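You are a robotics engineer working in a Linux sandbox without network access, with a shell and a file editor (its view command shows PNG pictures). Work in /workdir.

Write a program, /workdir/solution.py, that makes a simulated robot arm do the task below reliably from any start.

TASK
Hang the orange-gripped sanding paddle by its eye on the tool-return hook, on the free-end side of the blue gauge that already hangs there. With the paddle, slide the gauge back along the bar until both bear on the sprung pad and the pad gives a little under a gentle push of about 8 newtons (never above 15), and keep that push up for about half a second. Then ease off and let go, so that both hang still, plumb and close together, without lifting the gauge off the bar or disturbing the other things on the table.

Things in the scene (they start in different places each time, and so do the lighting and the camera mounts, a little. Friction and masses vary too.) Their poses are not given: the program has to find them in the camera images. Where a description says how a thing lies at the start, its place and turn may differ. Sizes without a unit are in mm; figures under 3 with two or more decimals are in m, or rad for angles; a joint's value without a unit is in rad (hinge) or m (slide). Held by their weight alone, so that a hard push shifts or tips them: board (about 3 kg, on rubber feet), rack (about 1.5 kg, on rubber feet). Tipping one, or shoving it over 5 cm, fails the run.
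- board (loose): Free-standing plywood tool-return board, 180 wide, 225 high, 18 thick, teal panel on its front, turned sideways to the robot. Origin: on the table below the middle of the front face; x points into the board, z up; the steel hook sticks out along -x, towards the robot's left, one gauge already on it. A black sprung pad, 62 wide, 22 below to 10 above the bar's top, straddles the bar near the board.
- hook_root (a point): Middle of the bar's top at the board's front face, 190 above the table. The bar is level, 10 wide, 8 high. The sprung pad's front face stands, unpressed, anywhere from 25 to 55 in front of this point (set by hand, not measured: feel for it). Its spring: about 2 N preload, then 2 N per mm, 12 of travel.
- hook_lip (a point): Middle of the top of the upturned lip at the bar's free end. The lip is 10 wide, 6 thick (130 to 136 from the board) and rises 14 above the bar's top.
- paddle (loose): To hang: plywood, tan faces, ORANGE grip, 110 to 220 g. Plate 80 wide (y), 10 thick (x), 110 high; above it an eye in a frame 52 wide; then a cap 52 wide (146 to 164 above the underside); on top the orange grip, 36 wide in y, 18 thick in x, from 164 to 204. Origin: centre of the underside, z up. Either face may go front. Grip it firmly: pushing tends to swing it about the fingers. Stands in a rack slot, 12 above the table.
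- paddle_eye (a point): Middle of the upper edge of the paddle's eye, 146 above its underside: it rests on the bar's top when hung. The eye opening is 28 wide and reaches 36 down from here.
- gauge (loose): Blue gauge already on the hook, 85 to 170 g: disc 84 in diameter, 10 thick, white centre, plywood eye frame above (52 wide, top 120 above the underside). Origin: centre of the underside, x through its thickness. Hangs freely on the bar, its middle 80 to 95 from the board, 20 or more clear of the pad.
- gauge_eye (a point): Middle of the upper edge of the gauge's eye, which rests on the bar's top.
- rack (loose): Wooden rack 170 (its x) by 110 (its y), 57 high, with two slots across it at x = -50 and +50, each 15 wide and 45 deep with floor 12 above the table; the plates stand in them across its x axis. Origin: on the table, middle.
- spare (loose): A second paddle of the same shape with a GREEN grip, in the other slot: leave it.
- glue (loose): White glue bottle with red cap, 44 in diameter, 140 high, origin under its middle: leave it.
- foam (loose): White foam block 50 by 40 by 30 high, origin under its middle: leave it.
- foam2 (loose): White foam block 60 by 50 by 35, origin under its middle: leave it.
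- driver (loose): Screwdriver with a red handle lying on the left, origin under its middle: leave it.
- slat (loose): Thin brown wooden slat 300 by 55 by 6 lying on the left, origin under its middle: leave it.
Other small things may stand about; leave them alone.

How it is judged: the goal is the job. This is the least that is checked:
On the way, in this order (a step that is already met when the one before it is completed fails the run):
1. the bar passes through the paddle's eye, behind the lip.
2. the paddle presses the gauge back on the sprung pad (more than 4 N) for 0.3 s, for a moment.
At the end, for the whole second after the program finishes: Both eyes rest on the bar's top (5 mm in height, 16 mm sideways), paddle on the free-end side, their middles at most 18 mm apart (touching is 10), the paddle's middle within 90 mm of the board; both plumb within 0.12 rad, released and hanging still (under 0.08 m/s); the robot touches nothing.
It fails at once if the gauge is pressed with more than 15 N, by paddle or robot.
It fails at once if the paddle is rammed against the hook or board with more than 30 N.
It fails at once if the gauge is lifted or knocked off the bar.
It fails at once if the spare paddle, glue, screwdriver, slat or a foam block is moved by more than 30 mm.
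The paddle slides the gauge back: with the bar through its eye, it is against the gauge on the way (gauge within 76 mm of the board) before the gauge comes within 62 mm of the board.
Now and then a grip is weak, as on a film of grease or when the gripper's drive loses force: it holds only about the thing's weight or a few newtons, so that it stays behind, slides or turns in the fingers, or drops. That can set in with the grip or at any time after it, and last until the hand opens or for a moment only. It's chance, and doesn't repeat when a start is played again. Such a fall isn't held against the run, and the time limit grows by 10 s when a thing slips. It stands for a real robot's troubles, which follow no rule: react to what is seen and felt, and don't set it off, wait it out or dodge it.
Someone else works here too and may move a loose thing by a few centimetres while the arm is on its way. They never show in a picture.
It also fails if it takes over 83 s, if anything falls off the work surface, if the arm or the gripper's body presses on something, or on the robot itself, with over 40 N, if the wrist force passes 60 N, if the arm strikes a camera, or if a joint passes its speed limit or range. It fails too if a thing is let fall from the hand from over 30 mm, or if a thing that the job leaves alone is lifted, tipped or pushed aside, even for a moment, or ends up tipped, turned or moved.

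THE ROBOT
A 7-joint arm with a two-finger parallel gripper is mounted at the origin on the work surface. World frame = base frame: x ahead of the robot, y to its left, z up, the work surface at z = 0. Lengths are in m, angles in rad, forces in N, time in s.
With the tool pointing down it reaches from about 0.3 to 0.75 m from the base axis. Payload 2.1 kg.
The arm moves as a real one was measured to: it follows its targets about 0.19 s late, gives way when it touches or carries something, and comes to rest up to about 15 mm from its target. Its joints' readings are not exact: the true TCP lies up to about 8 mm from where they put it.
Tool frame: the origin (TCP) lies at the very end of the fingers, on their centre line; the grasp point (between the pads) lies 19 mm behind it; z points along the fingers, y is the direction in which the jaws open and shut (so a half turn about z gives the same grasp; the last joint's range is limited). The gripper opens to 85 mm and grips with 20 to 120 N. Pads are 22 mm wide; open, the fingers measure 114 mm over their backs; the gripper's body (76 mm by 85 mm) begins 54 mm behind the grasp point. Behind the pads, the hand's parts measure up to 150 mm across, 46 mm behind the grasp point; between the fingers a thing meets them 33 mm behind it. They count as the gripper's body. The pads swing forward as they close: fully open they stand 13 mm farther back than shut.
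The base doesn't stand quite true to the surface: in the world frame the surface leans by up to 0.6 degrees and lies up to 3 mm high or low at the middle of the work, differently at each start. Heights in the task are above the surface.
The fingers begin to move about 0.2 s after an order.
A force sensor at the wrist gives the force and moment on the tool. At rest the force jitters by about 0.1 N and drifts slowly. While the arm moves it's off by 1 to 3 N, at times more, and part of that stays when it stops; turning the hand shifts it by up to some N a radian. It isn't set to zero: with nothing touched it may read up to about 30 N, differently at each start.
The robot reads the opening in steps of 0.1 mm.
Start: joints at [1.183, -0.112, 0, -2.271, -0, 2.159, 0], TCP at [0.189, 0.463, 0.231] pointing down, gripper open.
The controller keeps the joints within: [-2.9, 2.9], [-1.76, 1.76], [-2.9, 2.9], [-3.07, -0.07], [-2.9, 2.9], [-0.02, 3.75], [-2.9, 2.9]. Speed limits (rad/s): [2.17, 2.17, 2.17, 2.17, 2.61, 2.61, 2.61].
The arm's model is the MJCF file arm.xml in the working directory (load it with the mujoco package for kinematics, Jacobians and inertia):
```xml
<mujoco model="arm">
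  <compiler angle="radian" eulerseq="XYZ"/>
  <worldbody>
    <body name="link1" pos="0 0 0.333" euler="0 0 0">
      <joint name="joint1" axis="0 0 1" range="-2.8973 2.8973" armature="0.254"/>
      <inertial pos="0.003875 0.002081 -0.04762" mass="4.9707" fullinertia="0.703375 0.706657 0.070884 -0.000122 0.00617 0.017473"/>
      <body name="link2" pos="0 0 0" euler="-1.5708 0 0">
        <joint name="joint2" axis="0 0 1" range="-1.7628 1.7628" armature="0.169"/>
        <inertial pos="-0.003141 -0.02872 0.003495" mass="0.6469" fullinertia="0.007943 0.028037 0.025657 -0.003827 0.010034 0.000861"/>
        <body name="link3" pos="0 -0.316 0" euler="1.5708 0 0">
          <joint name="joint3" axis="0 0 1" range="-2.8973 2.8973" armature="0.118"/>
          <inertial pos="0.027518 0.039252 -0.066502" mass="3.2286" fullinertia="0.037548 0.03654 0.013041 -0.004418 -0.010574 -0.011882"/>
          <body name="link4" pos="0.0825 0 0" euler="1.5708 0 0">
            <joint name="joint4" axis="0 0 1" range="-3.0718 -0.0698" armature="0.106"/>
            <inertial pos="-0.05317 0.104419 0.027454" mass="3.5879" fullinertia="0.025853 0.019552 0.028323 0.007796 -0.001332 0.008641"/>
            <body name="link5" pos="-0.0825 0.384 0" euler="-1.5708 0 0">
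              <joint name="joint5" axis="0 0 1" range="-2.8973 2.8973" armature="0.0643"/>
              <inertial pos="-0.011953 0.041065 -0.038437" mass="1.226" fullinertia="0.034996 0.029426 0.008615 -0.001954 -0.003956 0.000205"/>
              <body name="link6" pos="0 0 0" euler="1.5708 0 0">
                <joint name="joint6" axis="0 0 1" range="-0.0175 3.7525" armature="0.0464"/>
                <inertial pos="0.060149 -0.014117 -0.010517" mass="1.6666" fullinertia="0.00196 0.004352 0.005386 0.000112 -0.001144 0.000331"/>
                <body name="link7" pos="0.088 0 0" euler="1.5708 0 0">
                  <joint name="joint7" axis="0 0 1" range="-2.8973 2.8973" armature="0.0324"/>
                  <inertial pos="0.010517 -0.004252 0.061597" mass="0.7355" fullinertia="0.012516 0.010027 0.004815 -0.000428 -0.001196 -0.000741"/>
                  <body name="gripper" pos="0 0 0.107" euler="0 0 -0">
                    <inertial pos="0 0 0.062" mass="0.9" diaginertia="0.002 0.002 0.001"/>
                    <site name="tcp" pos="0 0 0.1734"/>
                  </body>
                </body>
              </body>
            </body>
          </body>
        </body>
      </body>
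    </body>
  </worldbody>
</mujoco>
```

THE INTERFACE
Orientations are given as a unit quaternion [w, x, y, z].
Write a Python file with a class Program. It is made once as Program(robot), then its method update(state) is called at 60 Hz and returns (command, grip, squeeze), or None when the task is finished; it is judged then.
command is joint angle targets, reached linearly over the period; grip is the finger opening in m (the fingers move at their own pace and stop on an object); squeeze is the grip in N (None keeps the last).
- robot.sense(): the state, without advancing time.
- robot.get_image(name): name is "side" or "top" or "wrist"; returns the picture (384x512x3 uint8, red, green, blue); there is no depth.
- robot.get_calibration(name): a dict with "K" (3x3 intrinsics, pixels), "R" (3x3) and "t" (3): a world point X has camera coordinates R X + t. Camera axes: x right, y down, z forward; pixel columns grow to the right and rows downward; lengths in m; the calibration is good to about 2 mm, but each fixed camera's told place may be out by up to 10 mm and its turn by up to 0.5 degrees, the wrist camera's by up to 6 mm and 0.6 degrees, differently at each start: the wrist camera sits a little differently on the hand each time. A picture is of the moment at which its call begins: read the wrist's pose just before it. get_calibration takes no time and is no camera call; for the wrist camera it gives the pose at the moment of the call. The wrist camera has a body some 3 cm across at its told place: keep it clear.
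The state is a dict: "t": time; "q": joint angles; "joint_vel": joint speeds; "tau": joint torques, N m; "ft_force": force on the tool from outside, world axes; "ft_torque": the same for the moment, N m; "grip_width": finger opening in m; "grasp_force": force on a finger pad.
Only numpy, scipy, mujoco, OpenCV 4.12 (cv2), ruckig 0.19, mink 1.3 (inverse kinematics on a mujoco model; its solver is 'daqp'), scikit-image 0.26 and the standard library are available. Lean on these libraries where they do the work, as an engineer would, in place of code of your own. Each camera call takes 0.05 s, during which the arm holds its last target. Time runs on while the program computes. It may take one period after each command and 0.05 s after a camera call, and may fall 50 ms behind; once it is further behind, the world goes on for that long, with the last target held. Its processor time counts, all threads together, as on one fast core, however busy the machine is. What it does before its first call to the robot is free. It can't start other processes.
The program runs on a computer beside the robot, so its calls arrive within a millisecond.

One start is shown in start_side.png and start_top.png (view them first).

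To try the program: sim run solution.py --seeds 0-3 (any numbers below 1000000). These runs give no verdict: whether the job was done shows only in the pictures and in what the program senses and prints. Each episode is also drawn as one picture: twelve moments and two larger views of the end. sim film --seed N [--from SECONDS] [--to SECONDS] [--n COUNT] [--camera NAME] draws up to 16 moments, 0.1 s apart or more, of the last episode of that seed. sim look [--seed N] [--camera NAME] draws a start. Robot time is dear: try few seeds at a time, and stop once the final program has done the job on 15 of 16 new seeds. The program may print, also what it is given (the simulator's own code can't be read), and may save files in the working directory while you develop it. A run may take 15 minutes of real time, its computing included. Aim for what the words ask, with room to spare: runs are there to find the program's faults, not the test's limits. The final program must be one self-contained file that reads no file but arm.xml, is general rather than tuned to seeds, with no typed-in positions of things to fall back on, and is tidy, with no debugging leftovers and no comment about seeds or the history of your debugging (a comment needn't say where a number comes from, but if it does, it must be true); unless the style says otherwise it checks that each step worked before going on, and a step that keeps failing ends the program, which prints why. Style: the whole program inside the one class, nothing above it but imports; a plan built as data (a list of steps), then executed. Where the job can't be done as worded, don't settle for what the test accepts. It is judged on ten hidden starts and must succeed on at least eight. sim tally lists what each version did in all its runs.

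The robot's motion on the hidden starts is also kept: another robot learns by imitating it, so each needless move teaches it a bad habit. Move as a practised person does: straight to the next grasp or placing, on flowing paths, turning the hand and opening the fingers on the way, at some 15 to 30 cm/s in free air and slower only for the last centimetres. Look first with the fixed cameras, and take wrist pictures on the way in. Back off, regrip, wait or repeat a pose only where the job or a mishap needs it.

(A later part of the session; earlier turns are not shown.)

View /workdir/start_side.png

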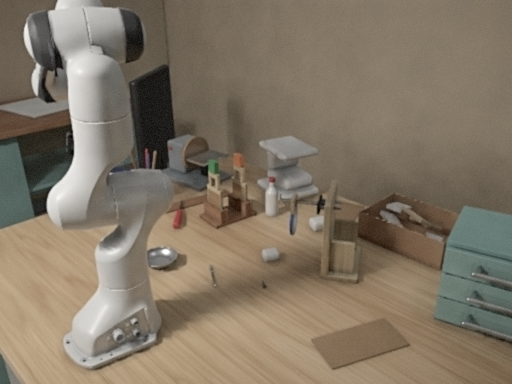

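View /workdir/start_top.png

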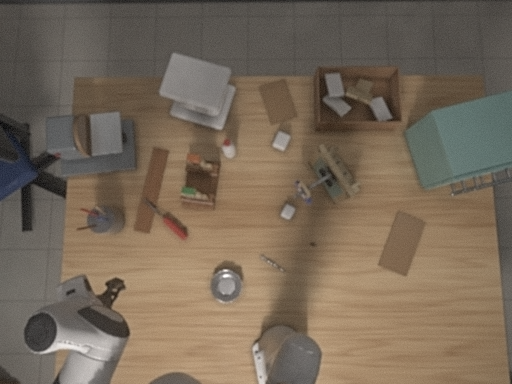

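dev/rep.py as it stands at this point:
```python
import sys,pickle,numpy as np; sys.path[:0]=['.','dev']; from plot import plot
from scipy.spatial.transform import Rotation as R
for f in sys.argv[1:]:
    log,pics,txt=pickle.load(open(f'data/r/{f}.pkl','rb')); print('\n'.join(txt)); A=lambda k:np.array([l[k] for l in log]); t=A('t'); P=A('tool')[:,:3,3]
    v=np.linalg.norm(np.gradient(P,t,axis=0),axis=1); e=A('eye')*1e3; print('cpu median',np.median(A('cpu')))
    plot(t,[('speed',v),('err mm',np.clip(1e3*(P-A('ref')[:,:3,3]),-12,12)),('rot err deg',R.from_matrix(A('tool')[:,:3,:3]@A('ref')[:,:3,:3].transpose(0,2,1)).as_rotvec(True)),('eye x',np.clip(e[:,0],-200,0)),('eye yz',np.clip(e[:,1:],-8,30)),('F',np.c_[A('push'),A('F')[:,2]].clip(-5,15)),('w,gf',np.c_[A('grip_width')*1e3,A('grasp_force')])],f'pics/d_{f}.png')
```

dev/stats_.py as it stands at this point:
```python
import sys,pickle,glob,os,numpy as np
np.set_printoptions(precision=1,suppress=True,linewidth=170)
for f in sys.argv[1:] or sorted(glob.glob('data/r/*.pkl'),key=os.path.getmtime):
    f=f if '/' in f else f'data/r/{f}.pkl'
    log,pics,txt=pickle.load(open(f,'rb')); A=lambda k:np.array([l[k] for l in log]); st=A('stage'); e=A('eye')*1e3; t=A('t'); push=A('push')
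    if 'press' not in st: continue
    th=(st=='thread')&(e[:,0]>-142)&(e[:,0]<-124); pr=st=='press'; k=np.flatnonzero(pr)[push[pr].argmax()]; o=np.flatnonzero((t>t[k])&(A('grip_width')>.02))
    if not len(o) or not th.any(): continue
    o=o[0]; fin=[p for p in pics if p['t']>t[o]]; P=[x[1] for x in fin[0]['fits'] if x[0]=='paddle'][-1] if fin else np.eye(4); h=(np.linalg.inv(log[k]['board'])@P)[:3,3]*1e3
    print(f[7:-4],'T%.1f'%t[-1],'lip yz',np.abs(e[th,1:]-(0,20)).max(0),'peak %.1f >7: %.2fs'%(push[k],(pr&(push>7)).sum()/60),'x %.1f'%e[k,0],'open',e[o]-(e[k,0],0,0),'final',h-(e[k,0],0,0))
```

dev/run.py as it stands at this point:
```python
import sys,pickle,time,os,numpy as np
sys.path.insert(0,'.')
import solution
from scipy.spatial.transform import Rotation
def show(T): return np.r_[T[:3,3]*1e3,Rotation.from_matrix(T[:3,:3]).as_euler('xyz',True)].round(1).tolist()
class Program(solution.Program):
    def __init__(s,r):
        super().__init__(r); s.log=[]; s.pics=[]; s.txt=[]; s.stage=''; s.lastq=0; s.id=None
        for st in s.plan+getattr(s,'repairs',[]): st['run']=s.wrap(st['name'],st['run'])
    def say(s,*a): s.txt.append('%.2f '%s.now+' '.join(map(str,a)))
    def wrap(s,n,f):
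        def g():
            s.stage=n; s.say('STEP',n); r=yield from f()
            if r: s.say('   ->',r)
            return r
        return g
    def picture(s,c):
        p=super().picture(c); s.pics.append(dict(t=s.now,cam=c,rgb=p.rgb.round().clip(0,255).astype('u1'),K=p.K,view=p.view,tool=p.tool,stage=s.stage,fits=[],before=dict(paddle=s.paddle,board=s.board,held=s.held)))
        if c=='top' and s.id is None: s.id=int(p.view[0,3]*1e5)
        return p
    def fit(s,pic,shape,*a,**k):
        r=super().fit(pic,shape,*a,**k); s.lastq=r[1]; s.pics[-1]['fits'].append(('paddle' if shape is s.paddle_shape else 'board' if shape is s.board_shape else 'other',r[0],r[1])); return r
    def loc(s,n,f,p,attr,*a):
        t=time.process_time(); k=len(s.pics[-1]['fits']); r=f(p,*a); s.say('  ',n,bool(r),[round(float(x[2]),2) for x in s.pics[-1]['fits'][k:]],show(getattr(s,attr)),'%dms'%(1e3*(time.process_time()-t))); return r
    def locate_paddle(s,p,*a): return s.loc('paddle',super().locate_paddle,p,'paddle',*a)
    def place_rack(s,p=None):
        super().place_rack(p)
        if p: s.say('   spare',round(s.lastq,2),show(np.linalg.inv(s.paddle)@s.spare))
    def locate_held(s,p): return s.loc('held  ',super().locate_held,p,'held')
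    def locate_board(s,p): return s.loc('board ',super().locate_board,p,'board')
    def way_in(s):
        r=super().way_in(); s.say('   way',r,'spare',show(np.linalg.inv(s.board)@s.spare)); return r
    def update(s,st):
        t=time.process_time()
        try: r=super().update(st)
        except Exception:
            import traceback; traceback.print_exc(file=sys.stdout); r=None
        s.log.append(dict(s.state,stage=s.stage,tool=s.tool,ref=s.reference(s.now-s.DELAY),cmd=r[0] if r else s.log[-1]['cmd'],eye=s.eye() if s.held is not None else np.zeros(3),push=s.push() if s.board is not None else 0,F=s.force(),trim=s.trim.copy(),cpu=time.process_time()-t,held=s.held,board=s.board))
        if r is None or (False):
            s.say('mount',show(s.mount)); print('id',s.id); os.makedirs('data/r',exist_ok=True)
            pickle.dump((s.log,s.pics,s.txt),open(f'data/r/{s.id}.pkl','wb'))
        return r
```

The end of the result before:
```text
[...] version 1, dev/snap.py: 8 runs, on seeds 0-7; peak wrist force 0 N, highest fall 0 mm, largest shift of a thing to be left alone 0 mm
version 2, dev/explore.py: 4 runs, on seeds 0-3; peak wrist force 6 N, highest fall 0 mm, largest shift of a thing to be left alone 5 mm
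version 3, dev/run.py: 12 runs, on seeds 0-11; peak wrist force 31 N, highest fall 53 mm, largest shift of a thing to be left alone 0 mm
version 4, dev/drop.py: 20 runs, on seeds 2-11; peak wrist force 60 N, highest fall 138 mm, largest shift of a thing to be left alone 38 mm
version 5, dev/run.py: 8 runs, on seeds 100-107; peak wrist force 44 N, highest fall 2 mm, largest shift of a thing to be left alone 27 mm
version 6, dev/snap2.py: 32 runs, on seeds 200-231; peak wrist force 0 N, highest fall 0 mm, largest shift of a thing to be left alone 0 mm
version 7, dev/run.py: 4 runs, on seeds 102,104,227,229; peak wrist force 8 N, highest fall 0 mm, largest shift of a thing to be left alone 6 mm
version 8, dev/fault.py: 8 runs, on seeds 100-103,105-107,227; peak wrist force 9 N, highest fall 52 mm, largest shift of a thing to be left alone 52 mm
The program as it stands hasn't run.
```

```bash
cd /workdir && sed -n 296,700p solution.py
```

```text
        for step in self.way_out:
            self.move(self.pose(step) @ self.goal, .15)
            yield from self.wait(self.arrival - self.now - .2, lambda: not self.holding())
        if self.holding():
            yield from self.swing_aloft(self.at_hook(self.FAR))
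        if not self.holding():
            return self.lose()
        self.place = "held"

    def carry(self):
        """Swing the paddle round to the hook and line its eye up with the lip."""
        far, near, blend = self.way_in()
        if far[2] > self.FAR[2]:
            self.move(self.pose((0, 0, max(0, self.at_hook(far)[2, 3] - self.goal[2, 3]))) @ self.goal, .2)
            yield from self.settle(lambda: self.eye()[2] > .1)
        self.move(self.at_hook(far), .27)
        height, descending, seen = far[2], False, False
        while True:
            yield
            if not self.holding():
                return self.lose()
            if self.due(self.board @ (-.03, 0, 0, 1)):
                picture = yield from self.glance()
                seen = self.locate_held(picture) & self.locate_board(picture)
                if not descending:
                    far, near, blend = self.way_in()
                    far[2] = height = max(height, far[2])
                self.move(self.at_hook(near if descending else far), .15)
            miss = self.offset(self.board @ self.pose(near if descending else far), self.carried())
            if seen and not descending and np.linalg.norm(miss[:2]) + .04 * abs(miss[5]) < blend:
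                descending = True
                self.move(self.at_hook(near), min(.17, .08 + 3 * blend))
            elif seen and descending and (np.abs(miss) < (.012, .003, min(.012, blend), .05, .05, .05)).all():
                return
            if self.now > self.arrival + 1.5:
                return "could not line up with the hook" if seen else "hook or paddle not recognised"

    def way_in(self):
        """The eye's way to the hook: a high point, a point before the lip, and how early to blend
        from one to the other. A spare in the way is flown over; if it stands right before the
        hook, the paddle comes straight down the middle of the gap."""
        far, near, blend = np.array(self.FAR), np.array(self.NEAR), .08
        edge = np.linspace((0, -.04, -.05), (0, .04, -.05), 9)
        spare = self.transform((self.inverse(self.board) @ self.spare)[None], edge)[0, :, :2]
        ahead = spare[(np.abs(spare[:, 1]) < .065) & (spare[:, 0] > far[0] - .02), 0]
        if len(ahead):
            far[0] = near[0] = max(near[0], (ahead.max() + self.LIP_TIP) / 2)
            blend = .003
        route = np.linspace(self.eye()[:2], far[:2], 30)
        if len(ahead) or np.linalg.norm(route - spare[2:7, None], axis=2).min() < .07:
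            far[2] += .08
        return far, near, blend

    def thread(self):
        """Pass the eye over the lip."""
        self.move(self.at_hook((self.BEHIND_LIP, 0, self.OVER_LIP)), .06)
        self.zero_force(30)
        while (eye := self.eye())[0] < self.BEHIND_LIP - .006:
            yield
            if not self.holding():
                return self.lose()
            astray = -.146 < eye[0] < -.14 and np.abs(eye[1:] - (0, self.OVER_LIP)).max() > .005
            if astray or self.push() > 5 or self.now > self.arrival + 1:
                self.stop_at(self.tool)
                self.move(self.at_hook((self.way_in()[1][0], *self.eye()[1:])), .08)
                yield from self.settle()
                return "the eye did not pass the lip"
        self.zero_force(30)
        self.place = "hooked"

    def press(self):
        """Slide the gauge back, lean on the pad with the set force, and ease off."""
        along = self.offset(self.board, self.goal @ self.held)[0]
        self.move(self.at_hook((along, 0, self.OVER_BAR)), .045)
        self.soft_axis = self.board[:3, 0]
        start = last = self.now
        speed, held_for, trouble = 0., 0., None
        while held_for < self.PUSH_TIME and not trouble:
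            yield
            dt, last = self.now - last, self.now
            push, along = self.push(), self.eye()[0]
            speed = min(speed + .25 * dt, np.interp(push - self.PUSH, *self.PUSH_LAW))
            self.shift(self.soft_axis * speed * dt)
            held_for = held_for + dt if -.8 < push - self.PUSH < 2 else 0
            if not self.firm():
                trouble = "the grip went weak"
            elif self.force()[2] > 3 + push / 2:
                trouble = "the paddle has slipped down onto the bar"
            elif along < -.078 and push > 6:
                trouble = "something jams short of the pad"
            elif along > -.030 or self.now > start + 7:
                trouble = "the pad was not felt"
        # The pad has given 1 mm for each 2 N above its preload; back off by that and a little more.
        give = max(0, push - 2) / 2000 + .0005
        if trouble:
            self.stop_at(self.tool)
        self.move(self.at_hook((max(along - give, self.BEHIND_LIP), 0, self.eye()[2])), .05)
        yield from self.settle()
        self.soft_axis = np.zeros(3)
        self.pressed = not trouble
        return trouble

    def let_go(self):
        """Lower the eye until it rests on the bar, and open the fingers."""
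        if self.holding():
            self.zero_force(6)
            self.move(self.pose((0, 0, -self.eye()[2] - .005)) @ self.goal, .016)
            yield from self.settle(lambda: self.force()[2] > .8)
        self.stop_at(self.tool)
        self.paddle = self.board @ self.pose((self.eye()[0], 0, 0))
        yield from self.open_to(self.span + self.NARROW)
        if not self.pressed:
            return "taking a new grip to press again"

    def withdraw(self):
        """Rise clear and check that the paddle hangs where it was left."""
        left = self.paddle
        self.move(self.goal @ self.pose((0, 0, -.07)), .15)
        yield from self.settle()
        for _ in range(3):
            seen = self.locate_paddle((yield from self.glance()))
            if seen and (np.abs(self.offset(left, self.paddle)[:5]) < (.006, .008, .008, .08, .08)).all():
                return
            yield from self.wait(.4)
        self.pressed = False
        return "the paddle does not hang plumb against the gauge"

    # ------------------------------------------------------------------- hand

    def observe(self, state):
        # The motion's clock waits out long pauses for thought, so that the target never leaps.
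        self.now += min(state["t"] - self.state["t"], .1) if self.state else 0
        self.state = state
        self.measured.update(state["q"])
        self.tool = self.measured.get_transform_frame_to_world("tcp", "site").as_matrix()
        self.forces.append(state["ft_force"])

    def force(self):
        return np.mean(list(self.forces)[-5:], axis=0) - self.force_zero

    def zero_force(self, samples):
        self.force_zero = np.mean(list(self.forces)[-samples:], axis=0)

    def push(self):
        return -self.force() @ self.board[:3, 0]

    def holding(self):
        return self.state["grip_width"] > .012

    def firm(self):
        return self.holding() and self.state["grasp_force"] > self.SQUEEZE / 2

    def lose(self):
        self.brake()
        self.paddle, self.place = self.carried(), "lost"
        return "the paddle fell"

    def carried(self):
        return self.tool @ self.held

    def eye(self):
        """Where the held paddle's eye is, from the hook's root."""
        return self.offset(self.board, self.carried())[:3]

    def at_hook(self, eye):
        """The tool pose that puts the held paddle's eye there."""
        return self.board @ self.pose(eye) @ self.inverse(self.held)

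    def over_grip(self, height):
        return self.paddle @ self.inverse(self.grasp) @ self.pose((0, 0, -height))

    def open_to(self, opening):
        self.opening = opening
        yield from self.wait(1.5, lambda: self.state["grip_width"] > opening - .006)

    # ----------------------------------------------------------------- grasps

    def make_grasp(self, quarters=0, tilt=0., depth=.012):
        """The paddle in the tool frame and the width gripped. By default the hand comes from
        above and closes across the grip's thickness, where a push cannot swing the paddle."""
        above = self.pose(self.GRIP_MIDDLE, np.array([1, 1, 0]) * np.pi / np.sqrt(2))
        tool = (above @ self.pose((0, 0, 0), (0, 0, quarters * np.pi / 2))
                @ self.pose((0, 0, 0), (0, tilt, 0)) @ self.pose((0, 0, depth)))
        return self.inverse(tool), .036 if quarters % 2 else .018

    def choose_grasp(self):
        """The least tilted grasp on the fallen paddle that is free and reachable, there and at the hook."""
        options = []
        for face, quarters, tilt, depth in itertools.product(
                (0, np.pi), range(4), np.radians([0, 30, -30, 55, -55, 68, -68, 80, -80]), (.012, .002, -.002)):
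            paddle = self.paddle @ self.pose((0, 0, 0), (0, 0, face))
            grasp, span = self.make_grasp(quarters, tilt, depth)
            take, hang = paddle @ self.inverse(grasp), self.board @ self.pose(self.NEAR) @ self.inverse(grasp)
            # To see the hook, the camera must be beside the paddle or look over it towards the board.
            sees_hook = hang[2, 0] < .1 and (quarters % 2 == 0 or hang[:3, 2] @ self.board[:3, 0] > .4)
            if take[2, 2] < -.65 and sees_hook:
                options.append((2 * take[2, 2] + hang[2, 2] - 10 * depth, paddle, grasp, span, take, hang))
        points = self.paddle_shape.samples[::3, 0]
        floor = min(.005, self.transform(self.paddle[None], points)[..., 2].min())
        for _, paddle, grasp, span, take, hang in sorted(options, key=lambda option: option[0]):
            hand = self.hand_points(span + self.WIDE)
            way_in = take @ self.pose(np.linspace((0, 0, 0), (0, 0, -.1), 8))
            along_bar = self.board @ self.pose(np.linspace(self.NEAR, (-.04, 0, 0), 6)) @ self.inverse(grasp)
            stations = [take, way_in[-1], self.aloft(way_in[-1]), self.aloft(take), hang, along_bar[-1],
                        along_bar[-1] @ self.pose((0, 0, -.07)),
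                        self.aloft(self.board @ self.pose(self.FAR) @ self.inverse(grasp))]
            if (self.transform(way_in, hand)[..., 2].min() < floor + .002 or self.clearance(way_in, hand) < .004
                    or self.clearance(along_bar, self.hand_points(span)) < .004
                    or any(self.joints_for(station) is None for station in stations)):
                continue
            load = np.vstack([self.hand_points(span), self.transform(grasp[None], points)[0]])
            needed = min(.01, self.clearance(take[None], load) - .001)
            for distance, heading in [(0, 0), *itertools.product((.05, .1, .15), np.arange(8) * np.pi / 4)]:
                way_out = [(0, 0, .04), (distance * np.cos(heading), distance * np.sin(heading), 0), (0, 0, .2)]
                corners = np.cumsum([(0, 0, 0), *way_out], axis=0)
                path = np.linspace(corners[:-1], corners[1:], 10).reshape(-1, 3)
                if self.clearance(self.pose(path) @ take, load) > max(needed, 0):
                    self.paddle, self.grasp, self.span, self.way_out = paddle, grasp, span, way_out[:2]
                    return True
        return False

    def hand_points(self, opening):
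        inner = 500 * opening
        fingers = [(None, -11, 11, inner, inner + 14, -55, 0), (None, -11, 11, -inner - 14, -inner, -55, 0)]
        return self.shape(self.HAND + fingers).samples[::2, 0]

    def clearance(self, poses, points):
        """The least distance from these tool points, at these tool poses, to the known things."""
        things = [(self.board, self.BOARD + self.BOARD_FITTINGS), (self.spare, self.SPARE),
                  (self.rack, self.RACK), (self.glue, self.GLUE)]
        least = np.inf
        for pose, boxes in things:
            if pose is not None:
                local = self.transform(self.inverse(pose) @ poses, points).reshape(-1, 1, 3)
                low, high = self.bounds(boxes).transpose(2, 0, 1)
                least = min(least, np.linalg.norm(local - np.clip(local, low, high), axis=2).min())
        return least

    def joints_for(self, pose):
        """Joint angles for the pose, or None if it takes a joint's limit or a stretched elbow or wrist."""
        facing = np.arctan2(pose[1, 3], pose[0, 3])
        turn = np.arctan2(pose[1, 0] + pose[0, 1], pose[0, 0] - pose[1, 1])
        last = np.clip((facing - turn + np.pi) % (2 * np.pi) - np.pi, -2.8, 2.8)
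        arm = mink.Configuration(self.model, np.array([facing, .1, 0, -2, 0, 2.1, last]))
        self.solve(arm, pose, 15)
        low, high = self.model.jnt_range.T
        if (np.linalg.norm(self.tool_task.compute_error(arm)) < .002 and .5 < arm.q[5] < 3 and arm.q[3] < -.9
                and (arm.q > low + .08).all() and (arm.q < high - .08).all()):
            return arm.q

    # ----------------------------------------------------------------- motion

    def move(self, goal, speed):
        """Add a stroke to a new goal. Strokes overlap, which rounds the corners between them."""
        twist = self.twist(self.goal, goal)
        length = max(np.linalg.norm(twist[:3]), .2 * np.linalg.norm(twist[3:]))
        if length < 3e-4:
            return
        limits = ruckig.InputParameter(1)
        limits.target_position = [1]
        limits.max_velocity = [speed / length]
        limits.max_acceleration = [min(.7, 5 * speed) / length]
        limits.max_jerk = [min(3, 25 * speed) / length]
        self.add_stroke(limits, twist)

    def swing_aloft(self, goal):
        """Rise, then swing joint by joint to above the goal, however far the hand must turn."""
        self.move(self.aloft(self.goal), .25)
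        yield from self.settle()
        start, end = self.planned.q, self.joints_for(self.aloft(goal))
        if end is None:
            return
        began, seconds = self.now, .6 + 1.3 * np.abs((end - start) * (1.5, 1.5, 1, 1.2, 1, 1, .8)).max()
        while self.now < began + seconds:
            yield
            share = .5 - .5 * np.cos(np.pi * min(1, (self.now - began) / seconds))
            self.planned.update(start + share * (end - start))
            self.stop_at(self.planned.get_transform_frame_to_world("tcp", "site").as_matrix())

    def aloft(self, pose):
        return self.pose((0, 0, self.ALOFT - pose[2, 3])) @ pose

    def add_stroke(self, limits, twist):
        profile = ruckig.Trajectory(1)
        ruckig.Ruckig(1).calculate(limits, profile)
        self.strokes.append((self.now, profile, twist))
        self.goal = self.reference(np.inf)
        self.arrival = max(self.arrival, self.now + profile.duration + self.DELAY)

    def shift(self, step):
        self.origin = self.pose(step) @ self.origin
        self.goal = self.pose(step) @ self.goal

    def stop_at(self, pose):
        self.origin, self.goal, self.strokes, self.arrival = pose, pose, [], self.now

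    def brake(self):
        """Drop the strokes under way and slow smoothly to a halt."""
        here = self.reference(self.now)
        velocity = self.twist(self.reference(self.now - .01), here) / .01
        limits = ruckig.InputParameter(1)
        limits.control_interface = ruckig.ControlInterface.Velocity
        limits.current_velocity, limits.max_acceleration, limits.max_jerk = [1], [8], [100]
        self.stop_at(here)
        self.add_stroke(limits, velocity)

    def wait(self, seconds, until=lambda: False):
        end = self.now + seconds
        while self.now < end and not until():
            yield

    def settle(self, until=lambda: False):
        yield from self.wait(self.arrival - self.now, until)

    def reference(self, time, strokes=None):
        pose = self.origin.copy()
        for start, profile, twist in strokes or self.strokes:
            (share,), (rate,), _ = profile.at_time(min(max(time - start, 0), profile.duration))
            share += rate * min(time - start, 0)
            pose[:3, 3] += share * twist[:3]
            pose[:3, :3] = cv2.Rodrigues(share * twist[3:])[0] @ pose[:3, :3]
        return pose

    def solve(self, arm, pose, rounds):
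        self.tool_task.set_target(mink.SE3.from_matrix(pose))
        for _ in range(rounds):
            arm.integrate_inplace(mink.solve_ik(arm, [self.tool_task, self.posture_task], 1, "daqp", 1e-4), 1)

    def servo(self):
        """Joint targets: inverse kinematics, the arm's lag and friction fed forward, and a PI trim."""
        while self.strokes and self.strokes[0][0] + self.strokes[0][1].duration < self.now - .2:
            self.origin = self.reference(self.now, [self.strokes.pop(0)])
        time, span = self.now + self.PERIOD + self.lead, .05
        before, target, after = (self.reference(time + k * span) for k in (-1, 0, 1))
        previous = self.planned.q
        self.solve(self.planned, target, 2)
        self.drag = np.clip(self.drag + (self.planned.q - previous) / .003, -1, 1)

        error = self.twist(self.tool, self.reference(self.now - self.DELAY))
        error[:3] -= self.soft_axis * (error[:3] @ self.soft_axis)
        bound = np.repeat([.015, .06], 3)
        if not (self.soft_axis.any() and self.push() > 3):
            self.trim = np.clip(self.trim + 2.5 * error * (self.now - self.commanded), -bound, bound)
        self.commanded = self.now

        data, wrist, tip = self.planned.data, np.zeros((6, 7)), np.zeros((6, 7))
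        mujoco.mj_forward(self.model, data)
        mujoco.mj_jacBody(self.model, data, wrist[:3], wrist[3:], self.model.body("gripper").id)
        mujoco.mj_jacSite(self.model, data, tip[:3], tip[3:], self.model.site("tcp").id)
        freedom = np.diag([1, 1, .04, 1, 1, 1, 1])
        to_joints = freedom @ tip.T @ np.linalg.inv(tip @ freedom @ tip.T + 2e-4 * np.eye(6))
        stiffness = np.diag(self.JOINT_STIFFNESS) + (wrist.T * self.HAND_STIFFNESS) @ wrist
        damping = np.diag(self.JOINT_DAMPING) + (wrist.T * self.HAND_DAMPING) @ wrist
        coming = to_joints @ self.twist(before, target) / span
        going = to_joints @ self.twist(target, after) / span
        torque = np.zeros(7)
        mujoco.mj_mulM(self.model, data, torque, (going - coming) / span)
        torque += damping @ (coming + going) / 2 + self.JOINT_FRICTION * self.drag
        command = self.planned.q + np.linalg.solve(stiffness, torque) + to_joints @ (self.trim + .4 * error)
        return np.clip(command, *(self.model.jnt_range + (.03, -.03)).T)

    # ---------------------------------------------------------------- looking

    def picture(self, camera):
        self.observe(self.robot.sense())
        tool, told = self.tool, self.robot.get_calibration(camera)
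        rgb = cv2.GaussianBlur(self.robot.get_image(camera).astype(np.float32), (0, 0), .7)
        self.observe(self.robot.sense())
        return SimpleNamespace(rgb=rgb, K=told["K"], view=self.view(told, camera, tool), tool=tool)

    def view(self, told, camera, tool):
        """The world in the camera's frame, with the wrist camera's mount corrected."""
        view = np.vstack([np.c_[told["R"], told["t"]], (0, 0, 0, 1)])
        return view @ tool @ self.mount @ self.inverse(tool) if camera == "wrist" else view

    def glance(self):
        """A wrist picture on the move; the target runs ahead to bridge the camera's pause."""
        self.lead = .025
        yield
        self.lead, self.looked = 0., self.now
        return self.picture("wrist")

    def due(self, point):
        """Whether it is time for another wrist picture of this point."""
        if self.now < self.looked + .3:
            return False
        told = self.robot.get_calibration("wrist")
        return self.now > self.arrival or self.in_view(told["K"], self.view(told, "wrist", self.tool), point)

    @staticmethod
    def in_view(K, view, point):
        u, v, depth = K @ view[:3] @ point
        return 30 * depth < u < 480 * depth and 30 * depth < v < 350 * depth

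    def calibrate_mount(self):
        """Correct the wrist camera's told place by where it sees the open pads."""
        picture = yield from self.glance()
        pads = self.shape(self.OPEN_PADS, grazing=0)
        seen, _ = self.search(picture, pads, picture.tool, (.006, .006, .006, 0, 0, 0), .0015)
        seen, quality = self.fit(picture, pads, seen, picture.tool, [.004] * 3 + [.002] * 3, (3, 3))
        if quality > .3:
            self.mount = self.mount @ self.inverse(picture.tool) @ seen

    def locate(self, picture, shape, pose, span, step):
        """A resting paddle's pose within a span of where it was, or None. In its slot it may lean."""
```

```bash
cd /workdir && sed -i 's/eye=s.eye() if s.held is not None else/eye=s.eye() if s.board is not None else/' dev/run.py; grep -l "seed 10[0-7]:" /tmp/bash_jobs.*/*/stdout | xargs ls -t | head -4 | while read f; do echo "== $f"; cut -c1-260 $f | head -70; done
```

```bash
cd /workdir && sim run dev/run.py --seeds 104; sim tally | tail -4
```

```text
== dev
== solution.py
import itertools
from collections import Counter, deque
from types import SimpleNamespace

import cv2
import mink
import mujoco
import numpy as np
import ruckig
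from scipy.spatial.transform import Rotation
from skimage.feature import peak_local_max


class Program:
    """Hangs the orange paddle on the hook and presses the gauge home with it.

    Poses are 4x4 matrices. The paddle's frame sits at the top of its eye and the
    board's at the hook's root, so that a hung paddle has the board's axes.
    """

    # Parts as boxes in mm: colour, x range, y range, z range.
    PADDLE = [("orange", -9, 9, -18, 18, 18, 58), ("ply", -5, 5, -26, 26, 0, 18),
              ("ply", -5, 5, -26, -14, -36, 0), ("ply", -5, 5, 14, 26, -36, 0),
              ("ply", -5, 5, -40, 40, -146, -36)]
    BOARD = [("ply", 0, 18, -90, 90, -178, 35), ("teal", -.4, 0, -66, 66, -177, -3),
             ("steel", -4, 0, -25, 25, -17, 13), ("steel", -136, -4, -5, 5, -8, 0),
             ("steel", -136, -130, -5, 5, 0, 14)]
    SPARE = [("green", *PADDLE[0][1:]), *PADDLE[1:]]
    BOARD_FROM_ABOVE = [("bright", 0, 18, y, y + 60, 34, 35) for y in (-90, -30, 30)] + [BOARD[1], BOARD[3]]
    OPEN_PADS = [("dark", -11, 11, 42.7, 50.2, -50, -13), ("dark", -11, 11, -50.2, -42.7, -50, -13)]
    SHUT_FINGERS = [("dark", -14, 14, -26, 26, -45, 0), ("dark", -20, 20, -45, 45, -65, -30),
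                    ("dark", -20, 20, -75, 75, -100, -45)]
    # Rough bounds for collision checks: knuckles, body, camera and wrist; the things around.
    HAND = [(None, -20, 20, -75, 75, -75, -55), (None, -38, 38, -43, 43, -175, -73),
            (None, -103, -63, 2, 42, -163, -123), (None, -55, 55, -55, 55, -330, -175)]
    BOARD_FITTINGS = [(None, 18, 110, -90, 90, -190, -80), (None, -55, 0, -31, 31, -22, 10),
                      (None, -100, -75, -42, 42, -110, 12)]
    RACK = [(None, -90, 90, -60, 60, -158, -100)]
    GLUE = [(None, -30, 30, -30, 30, 0, 145)]
    # RGB weights that read higher on each material than on what surrounds it.
    TONES = {"orange": (1, -1, 0), "green": (-1, 1, 0), "teal": (-1, 1, 0), "ply": (-1.5, 3, -1.5),
             "steel": (-1, 0, 1), "bright": (0, .9, -.3), "dark": (-.15, -.15, -.15), None: (0, 0, 0)}

    # The arm as a spring-damper, fitted to recorded motion; friction is set a little below the fit.
    JOINT_STIFFNESS = np.array([35, 23, 49, 23, 39, 22, 12.])
    JOINT_DAMPING = np.array([4.9, 5.6, 5.8, 5.5, 5.9, 2.1, 1.5])
    JOINT_FRICTION = np.array([.85, .7, .65, .52, .68, .6, .32])
    HAND_STIFFNESS = np.repeat([410, 18.], 3)
    HAND_DAMPING = np.repeat([38, 2.2], 3)
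    DELAY = .06
    PERIOD = 1 / 60

    # Heights above the table.
    RACKED_EYE, BAR_HEIGHT, GAUGE_CENTRE, GLUE_CAP = .158, .190, .124, .133
    ALOFT = .42      # of the tool, where the held paddle can turn above everything
    # How the paddle can come to rest: the height of its grip's middle, and its turn from upright.
    RESTS = [("racked", .196, (0, 0, 0)), ("hooked", .228, (0, 0, 0)), ("fallen", .184, (0, 0, 0)),
             ("fallen", .009, (0, 1.55, 0)), ("fallen", .045, (0, 1.35, 0)), ("fallen", .015, (0, 1.9, 0)),
             ("fallen", .04, (1.57, 0, 0))]
    GRIP_MIDDLE = np.array([0, 0, .038])
    SQUEEZE = 110
    WIDE, NARROW = .037, .015      # how much wider than the grip the jaws open: freely, and by the board

    # Places from the hook's root: along the bar, above it, and the eye's way in.
    LIP_TIP, BEHIND_LIP, GAUGE_START = -.136, -.117, -.088
    OVER_LIP, OVER_BAR = .020, .004
    FAR, NEAR = (-.195, 0, .115), (-.160, 0, OVER_LIP)

    PUSH = 8.
    PUSH_TIME = .5
== pics
== data
cut: dev: Is a directory
cut: pics: Is a directory
cut: data: Is a directory
```

```text
seed 104: ran (20.33 s, 0.17 s of it while the program computed)
  peaks (forces smoothed over 0.04 s; joint_speed as a share of its limit): {'wrist_N': 8.29, 'joint_speed': 0.54}
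  printed:
    4.4 s, lift: the grip is weak or the paddle slipped
    6.8 s, lift: the grip is weak or the paddle slipped
    Done after 19.0 s.
    id 6243
seed 104 drawn, picture: /workdir/pics/film_98_104.png
1 run
version 7, dev/run.py: 5 runs, on seeds 102,104,227,229; peak wrist force 8 N, highest fall 0 mm, largest shift of a thing to be left alone 6 mm
version 8, dev/fault.py: 8 runs, on seeds 100-103,105-107,227; peak wrist force 9 N, highest fall 52 mm, largest shift of a thing to be left alone 52 mm
version 9, dev/run.py: 1 runs, on seeds 104; peak wrist force 8 N, highest fall 0 mm, largest shift of a thing to be left alone 2 mm
The program as it stands hasn't run.
```

```bash
cd /workdir && python dev/rep.py 6243; python dev/stats_.py 6243
```

View /workdir/pics/film_98_104.png

```text
0.00 STEP survey
0.17 STEP reach
1.62    paddle True [0.66] [479.1, 85.7, 161.8, -0.1, -0.8, -4.7] 18ms
1.62    spare 0.25 [100.0, 0.0, -1.4, 0.1, 0.8, 0.0]
1.93    paddle True [0.79] [479.6, 84.1, 159.2, -0.1, -0.0, -3.8] 15ms
1.93    spare 0.46 [100.0, 0.0, -0.1, 0.1, 0.0, 0.0]
2.25    paddle True [0.66] [479.7, 84.2, 157.9, -0.4, -0.7, -3.5] 15ms
2.25    spare 0.47 [100.0, 0.0, -1.2, 0.4, 0.7, 0.0]
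2.57    paddle True [0.7] [479.3, 83.8, 158.9, -0.3, -0.2, -3.8] 18ms
2.57    spare 0.54 [102.2, 1.7, -2.0, 0.6, -1.5, -0.2]
2.88    paddle True [0.65] [479.4, 85.0, 158.5, -0.4, -0.6, -4.2] 20ms
2.90 STEP grip
3.37 STEP lift
3.95    held   True [0.39, 0.61] [-0.2, -0.5, 40.2, 179.5, -0.1, 90.0] 35ms
4.38    -> the grip is weak or the paddle slipped
4.38 STEP reach
4.45    paddle True [0.68] [478.5, 85.6, 158.6, -0.4, 0.0, -4.1] 23ms
4.77    paddle True [0.66] [478.7, 85.2, 158.9, -0.3, -0.1, -4.2] 26ms
4.78 STEP grip
5.25 STEP lift
5.85    held   True [0.38, 0.54] [1.8, -0.3, 41.4, -179.4, -0.1, 90.0] 40ms
6.75    -> the grip is weak or the paddle slipped
6.75 STEP reach
6.82    paddle True [0.62] [477.8, 86.1, 158.5, 0.5, 0.1, -4.0] 27ms
7.13    paddle True [0.65] [476.5, 86.2, 158.7, 0.7, -0.5, -4.2] 24ms
7.20 STEP grip
7.67 STEP lift
8.08    held   True [0.63] [1.1, -0.1, 25.4, 179.3, -0.1, 90.0] 3ms
8.43 STEP carry
8.43    way (array([-0.13819256,  0.        ,  0.195     ]), array([-0.13819256,  0.        ,  0.02      ]), 0.003) spare [-179.8, 43.4, -32.8, 0.3, -1.6, 80.0]
9.13    held   True [0.63] [1.0, -0.0, 25.2, 179.8, -0.1, 90.0] 3ms
9.13    board  True [0.67] [572.9, -117.5, 191.9, 0.2, -0.4, -83.3] 20ms
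9.13    way (array([-0.14557708,  0.        ,  0.195     ]), array([-0.14557708,  0.        ,  0.02      ]), 0.003) spare [-194.1, 31.3, -33.4, 0.6, -1.3, 79.3]
9.45    held   True [0.66] [0.7, -0.2, 25.5, 178.9, -0.2, 90.0] 3ms
9.45    board  True [0.68] [573.6, -118.3, 189.3, 0.2, -0.2, -83.1] 19ms
9.45    way (array([-0.14587066,  0.        ,  0.195     ]), array([-0.14587066,  0.        ,  0.02      ]), 0.003) spare [-194.8, 31.1, -31.3, 0.5, -1.4, 79.2]
9.78    held   True [0.68] [1.0, -0.3, 25.8, 178.8, -0.2, 90.0] 3ms
9.78    board  True [0.73] [574.2, -118.0, 188.0, 0.1, 0.0, -83.1] 19ms
9.78    way (array([-0.14553217,  0.        ,  0.195     ]), array([-0.14553217,  0.        ,  0.02      ]), 0.003) spare [-194.4, 30.9, -30.9, 0.3, -1.5, 79.1]
10.10    held   True [0.71] [1.0, -0.3, 25.8, 178.8, -0.2, 90.0] 0ms
10.10    board  True [0.66] [573.7, -116.9, 190.8, 0.2, -0.1, -83.2] 19ms
10.10    way (array([-0.1450547,  0.       ,  0.195    ]), array([-0.1450547,  0.       ,  0.02     ]), 0.003) spare [-193.4, 30.8, -33.4, 0.3, -1.4, 79.2]
10.42    held   True [0.67] [0.8, -0.3, 25.4, 178.9, -0.3, 90.0] 3ms
10.42    board  True [0.63] [574.4, -117.6, 188.4, 0.3, 0.1, -83.2] 20ms
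10.73    held   True [0.69] [0.8, -0.4, 25.4, 178.9, -0.3, 90.0] 1ms
10.73    board  True [0.68] [574.5, -117.4, 188.3, 0.3, 0.0, -83.2] 24ms
11.07    held   True [0.67] [0.9, -0.4, 25.5, 178.9, -0.3, 90.0] 4ms
11.07    board  True [0.62] [573.9, -116.2, 189.9, 0.3, 0.5, -83.2] 19ms
11.40    held   True [0.67] [0.8, -0.3, 25.6, 178.8, -0.3, 89.9] 1ms
11.40    board  True [0.64] [574.2, -116.4, 188.5, 0.3, 0.7, -83.0] 24ms
11.72    held   True [0.64] [0.8, -0.3, 25.5, 178.8, -0.2, 89.9] 2ms
11.72    board  True [0.68] [573.9, -115.4, 190.0, 0.4, 0.2, -82.9] 24ms
12.05    held   True [0.7] [0.7, -0.3, 25.5, 178.8, -0.2, 89.8] 6ms
12.05    board  True [0.69] [574.0, -115.0, 190.1, 0.4, -0.3, -82.9] 23ms
12.38    held   True [0.72] [0.7, -0.3, 25.5, 178.8, -0.2, 89.8] 2ms
12.38    board  True [0.71] [574.5, -114.5, 190.0, 0.3, -0.3, -82.8] 20ms
12.45 STEP thread
13.05 STEP press
17.00 STEP let go
17.90 STEP withdraw
18.95    paddle True [0.68] [567.0, -56.2, 188.9, 0.3, -0.1, -83.0] 13ms
18.95 mount [2.4, 0.3, -2.8, 0.0, -0.0, 0.0]
cpu median 0.0003534650000001083
6243 T19.0 lip yz [1.6 1.1] peak 8.0 >7: 0.80s x -55.0 open [-4.6  0.  -0.2] final [-3.7 -0.1 -0.8]
```

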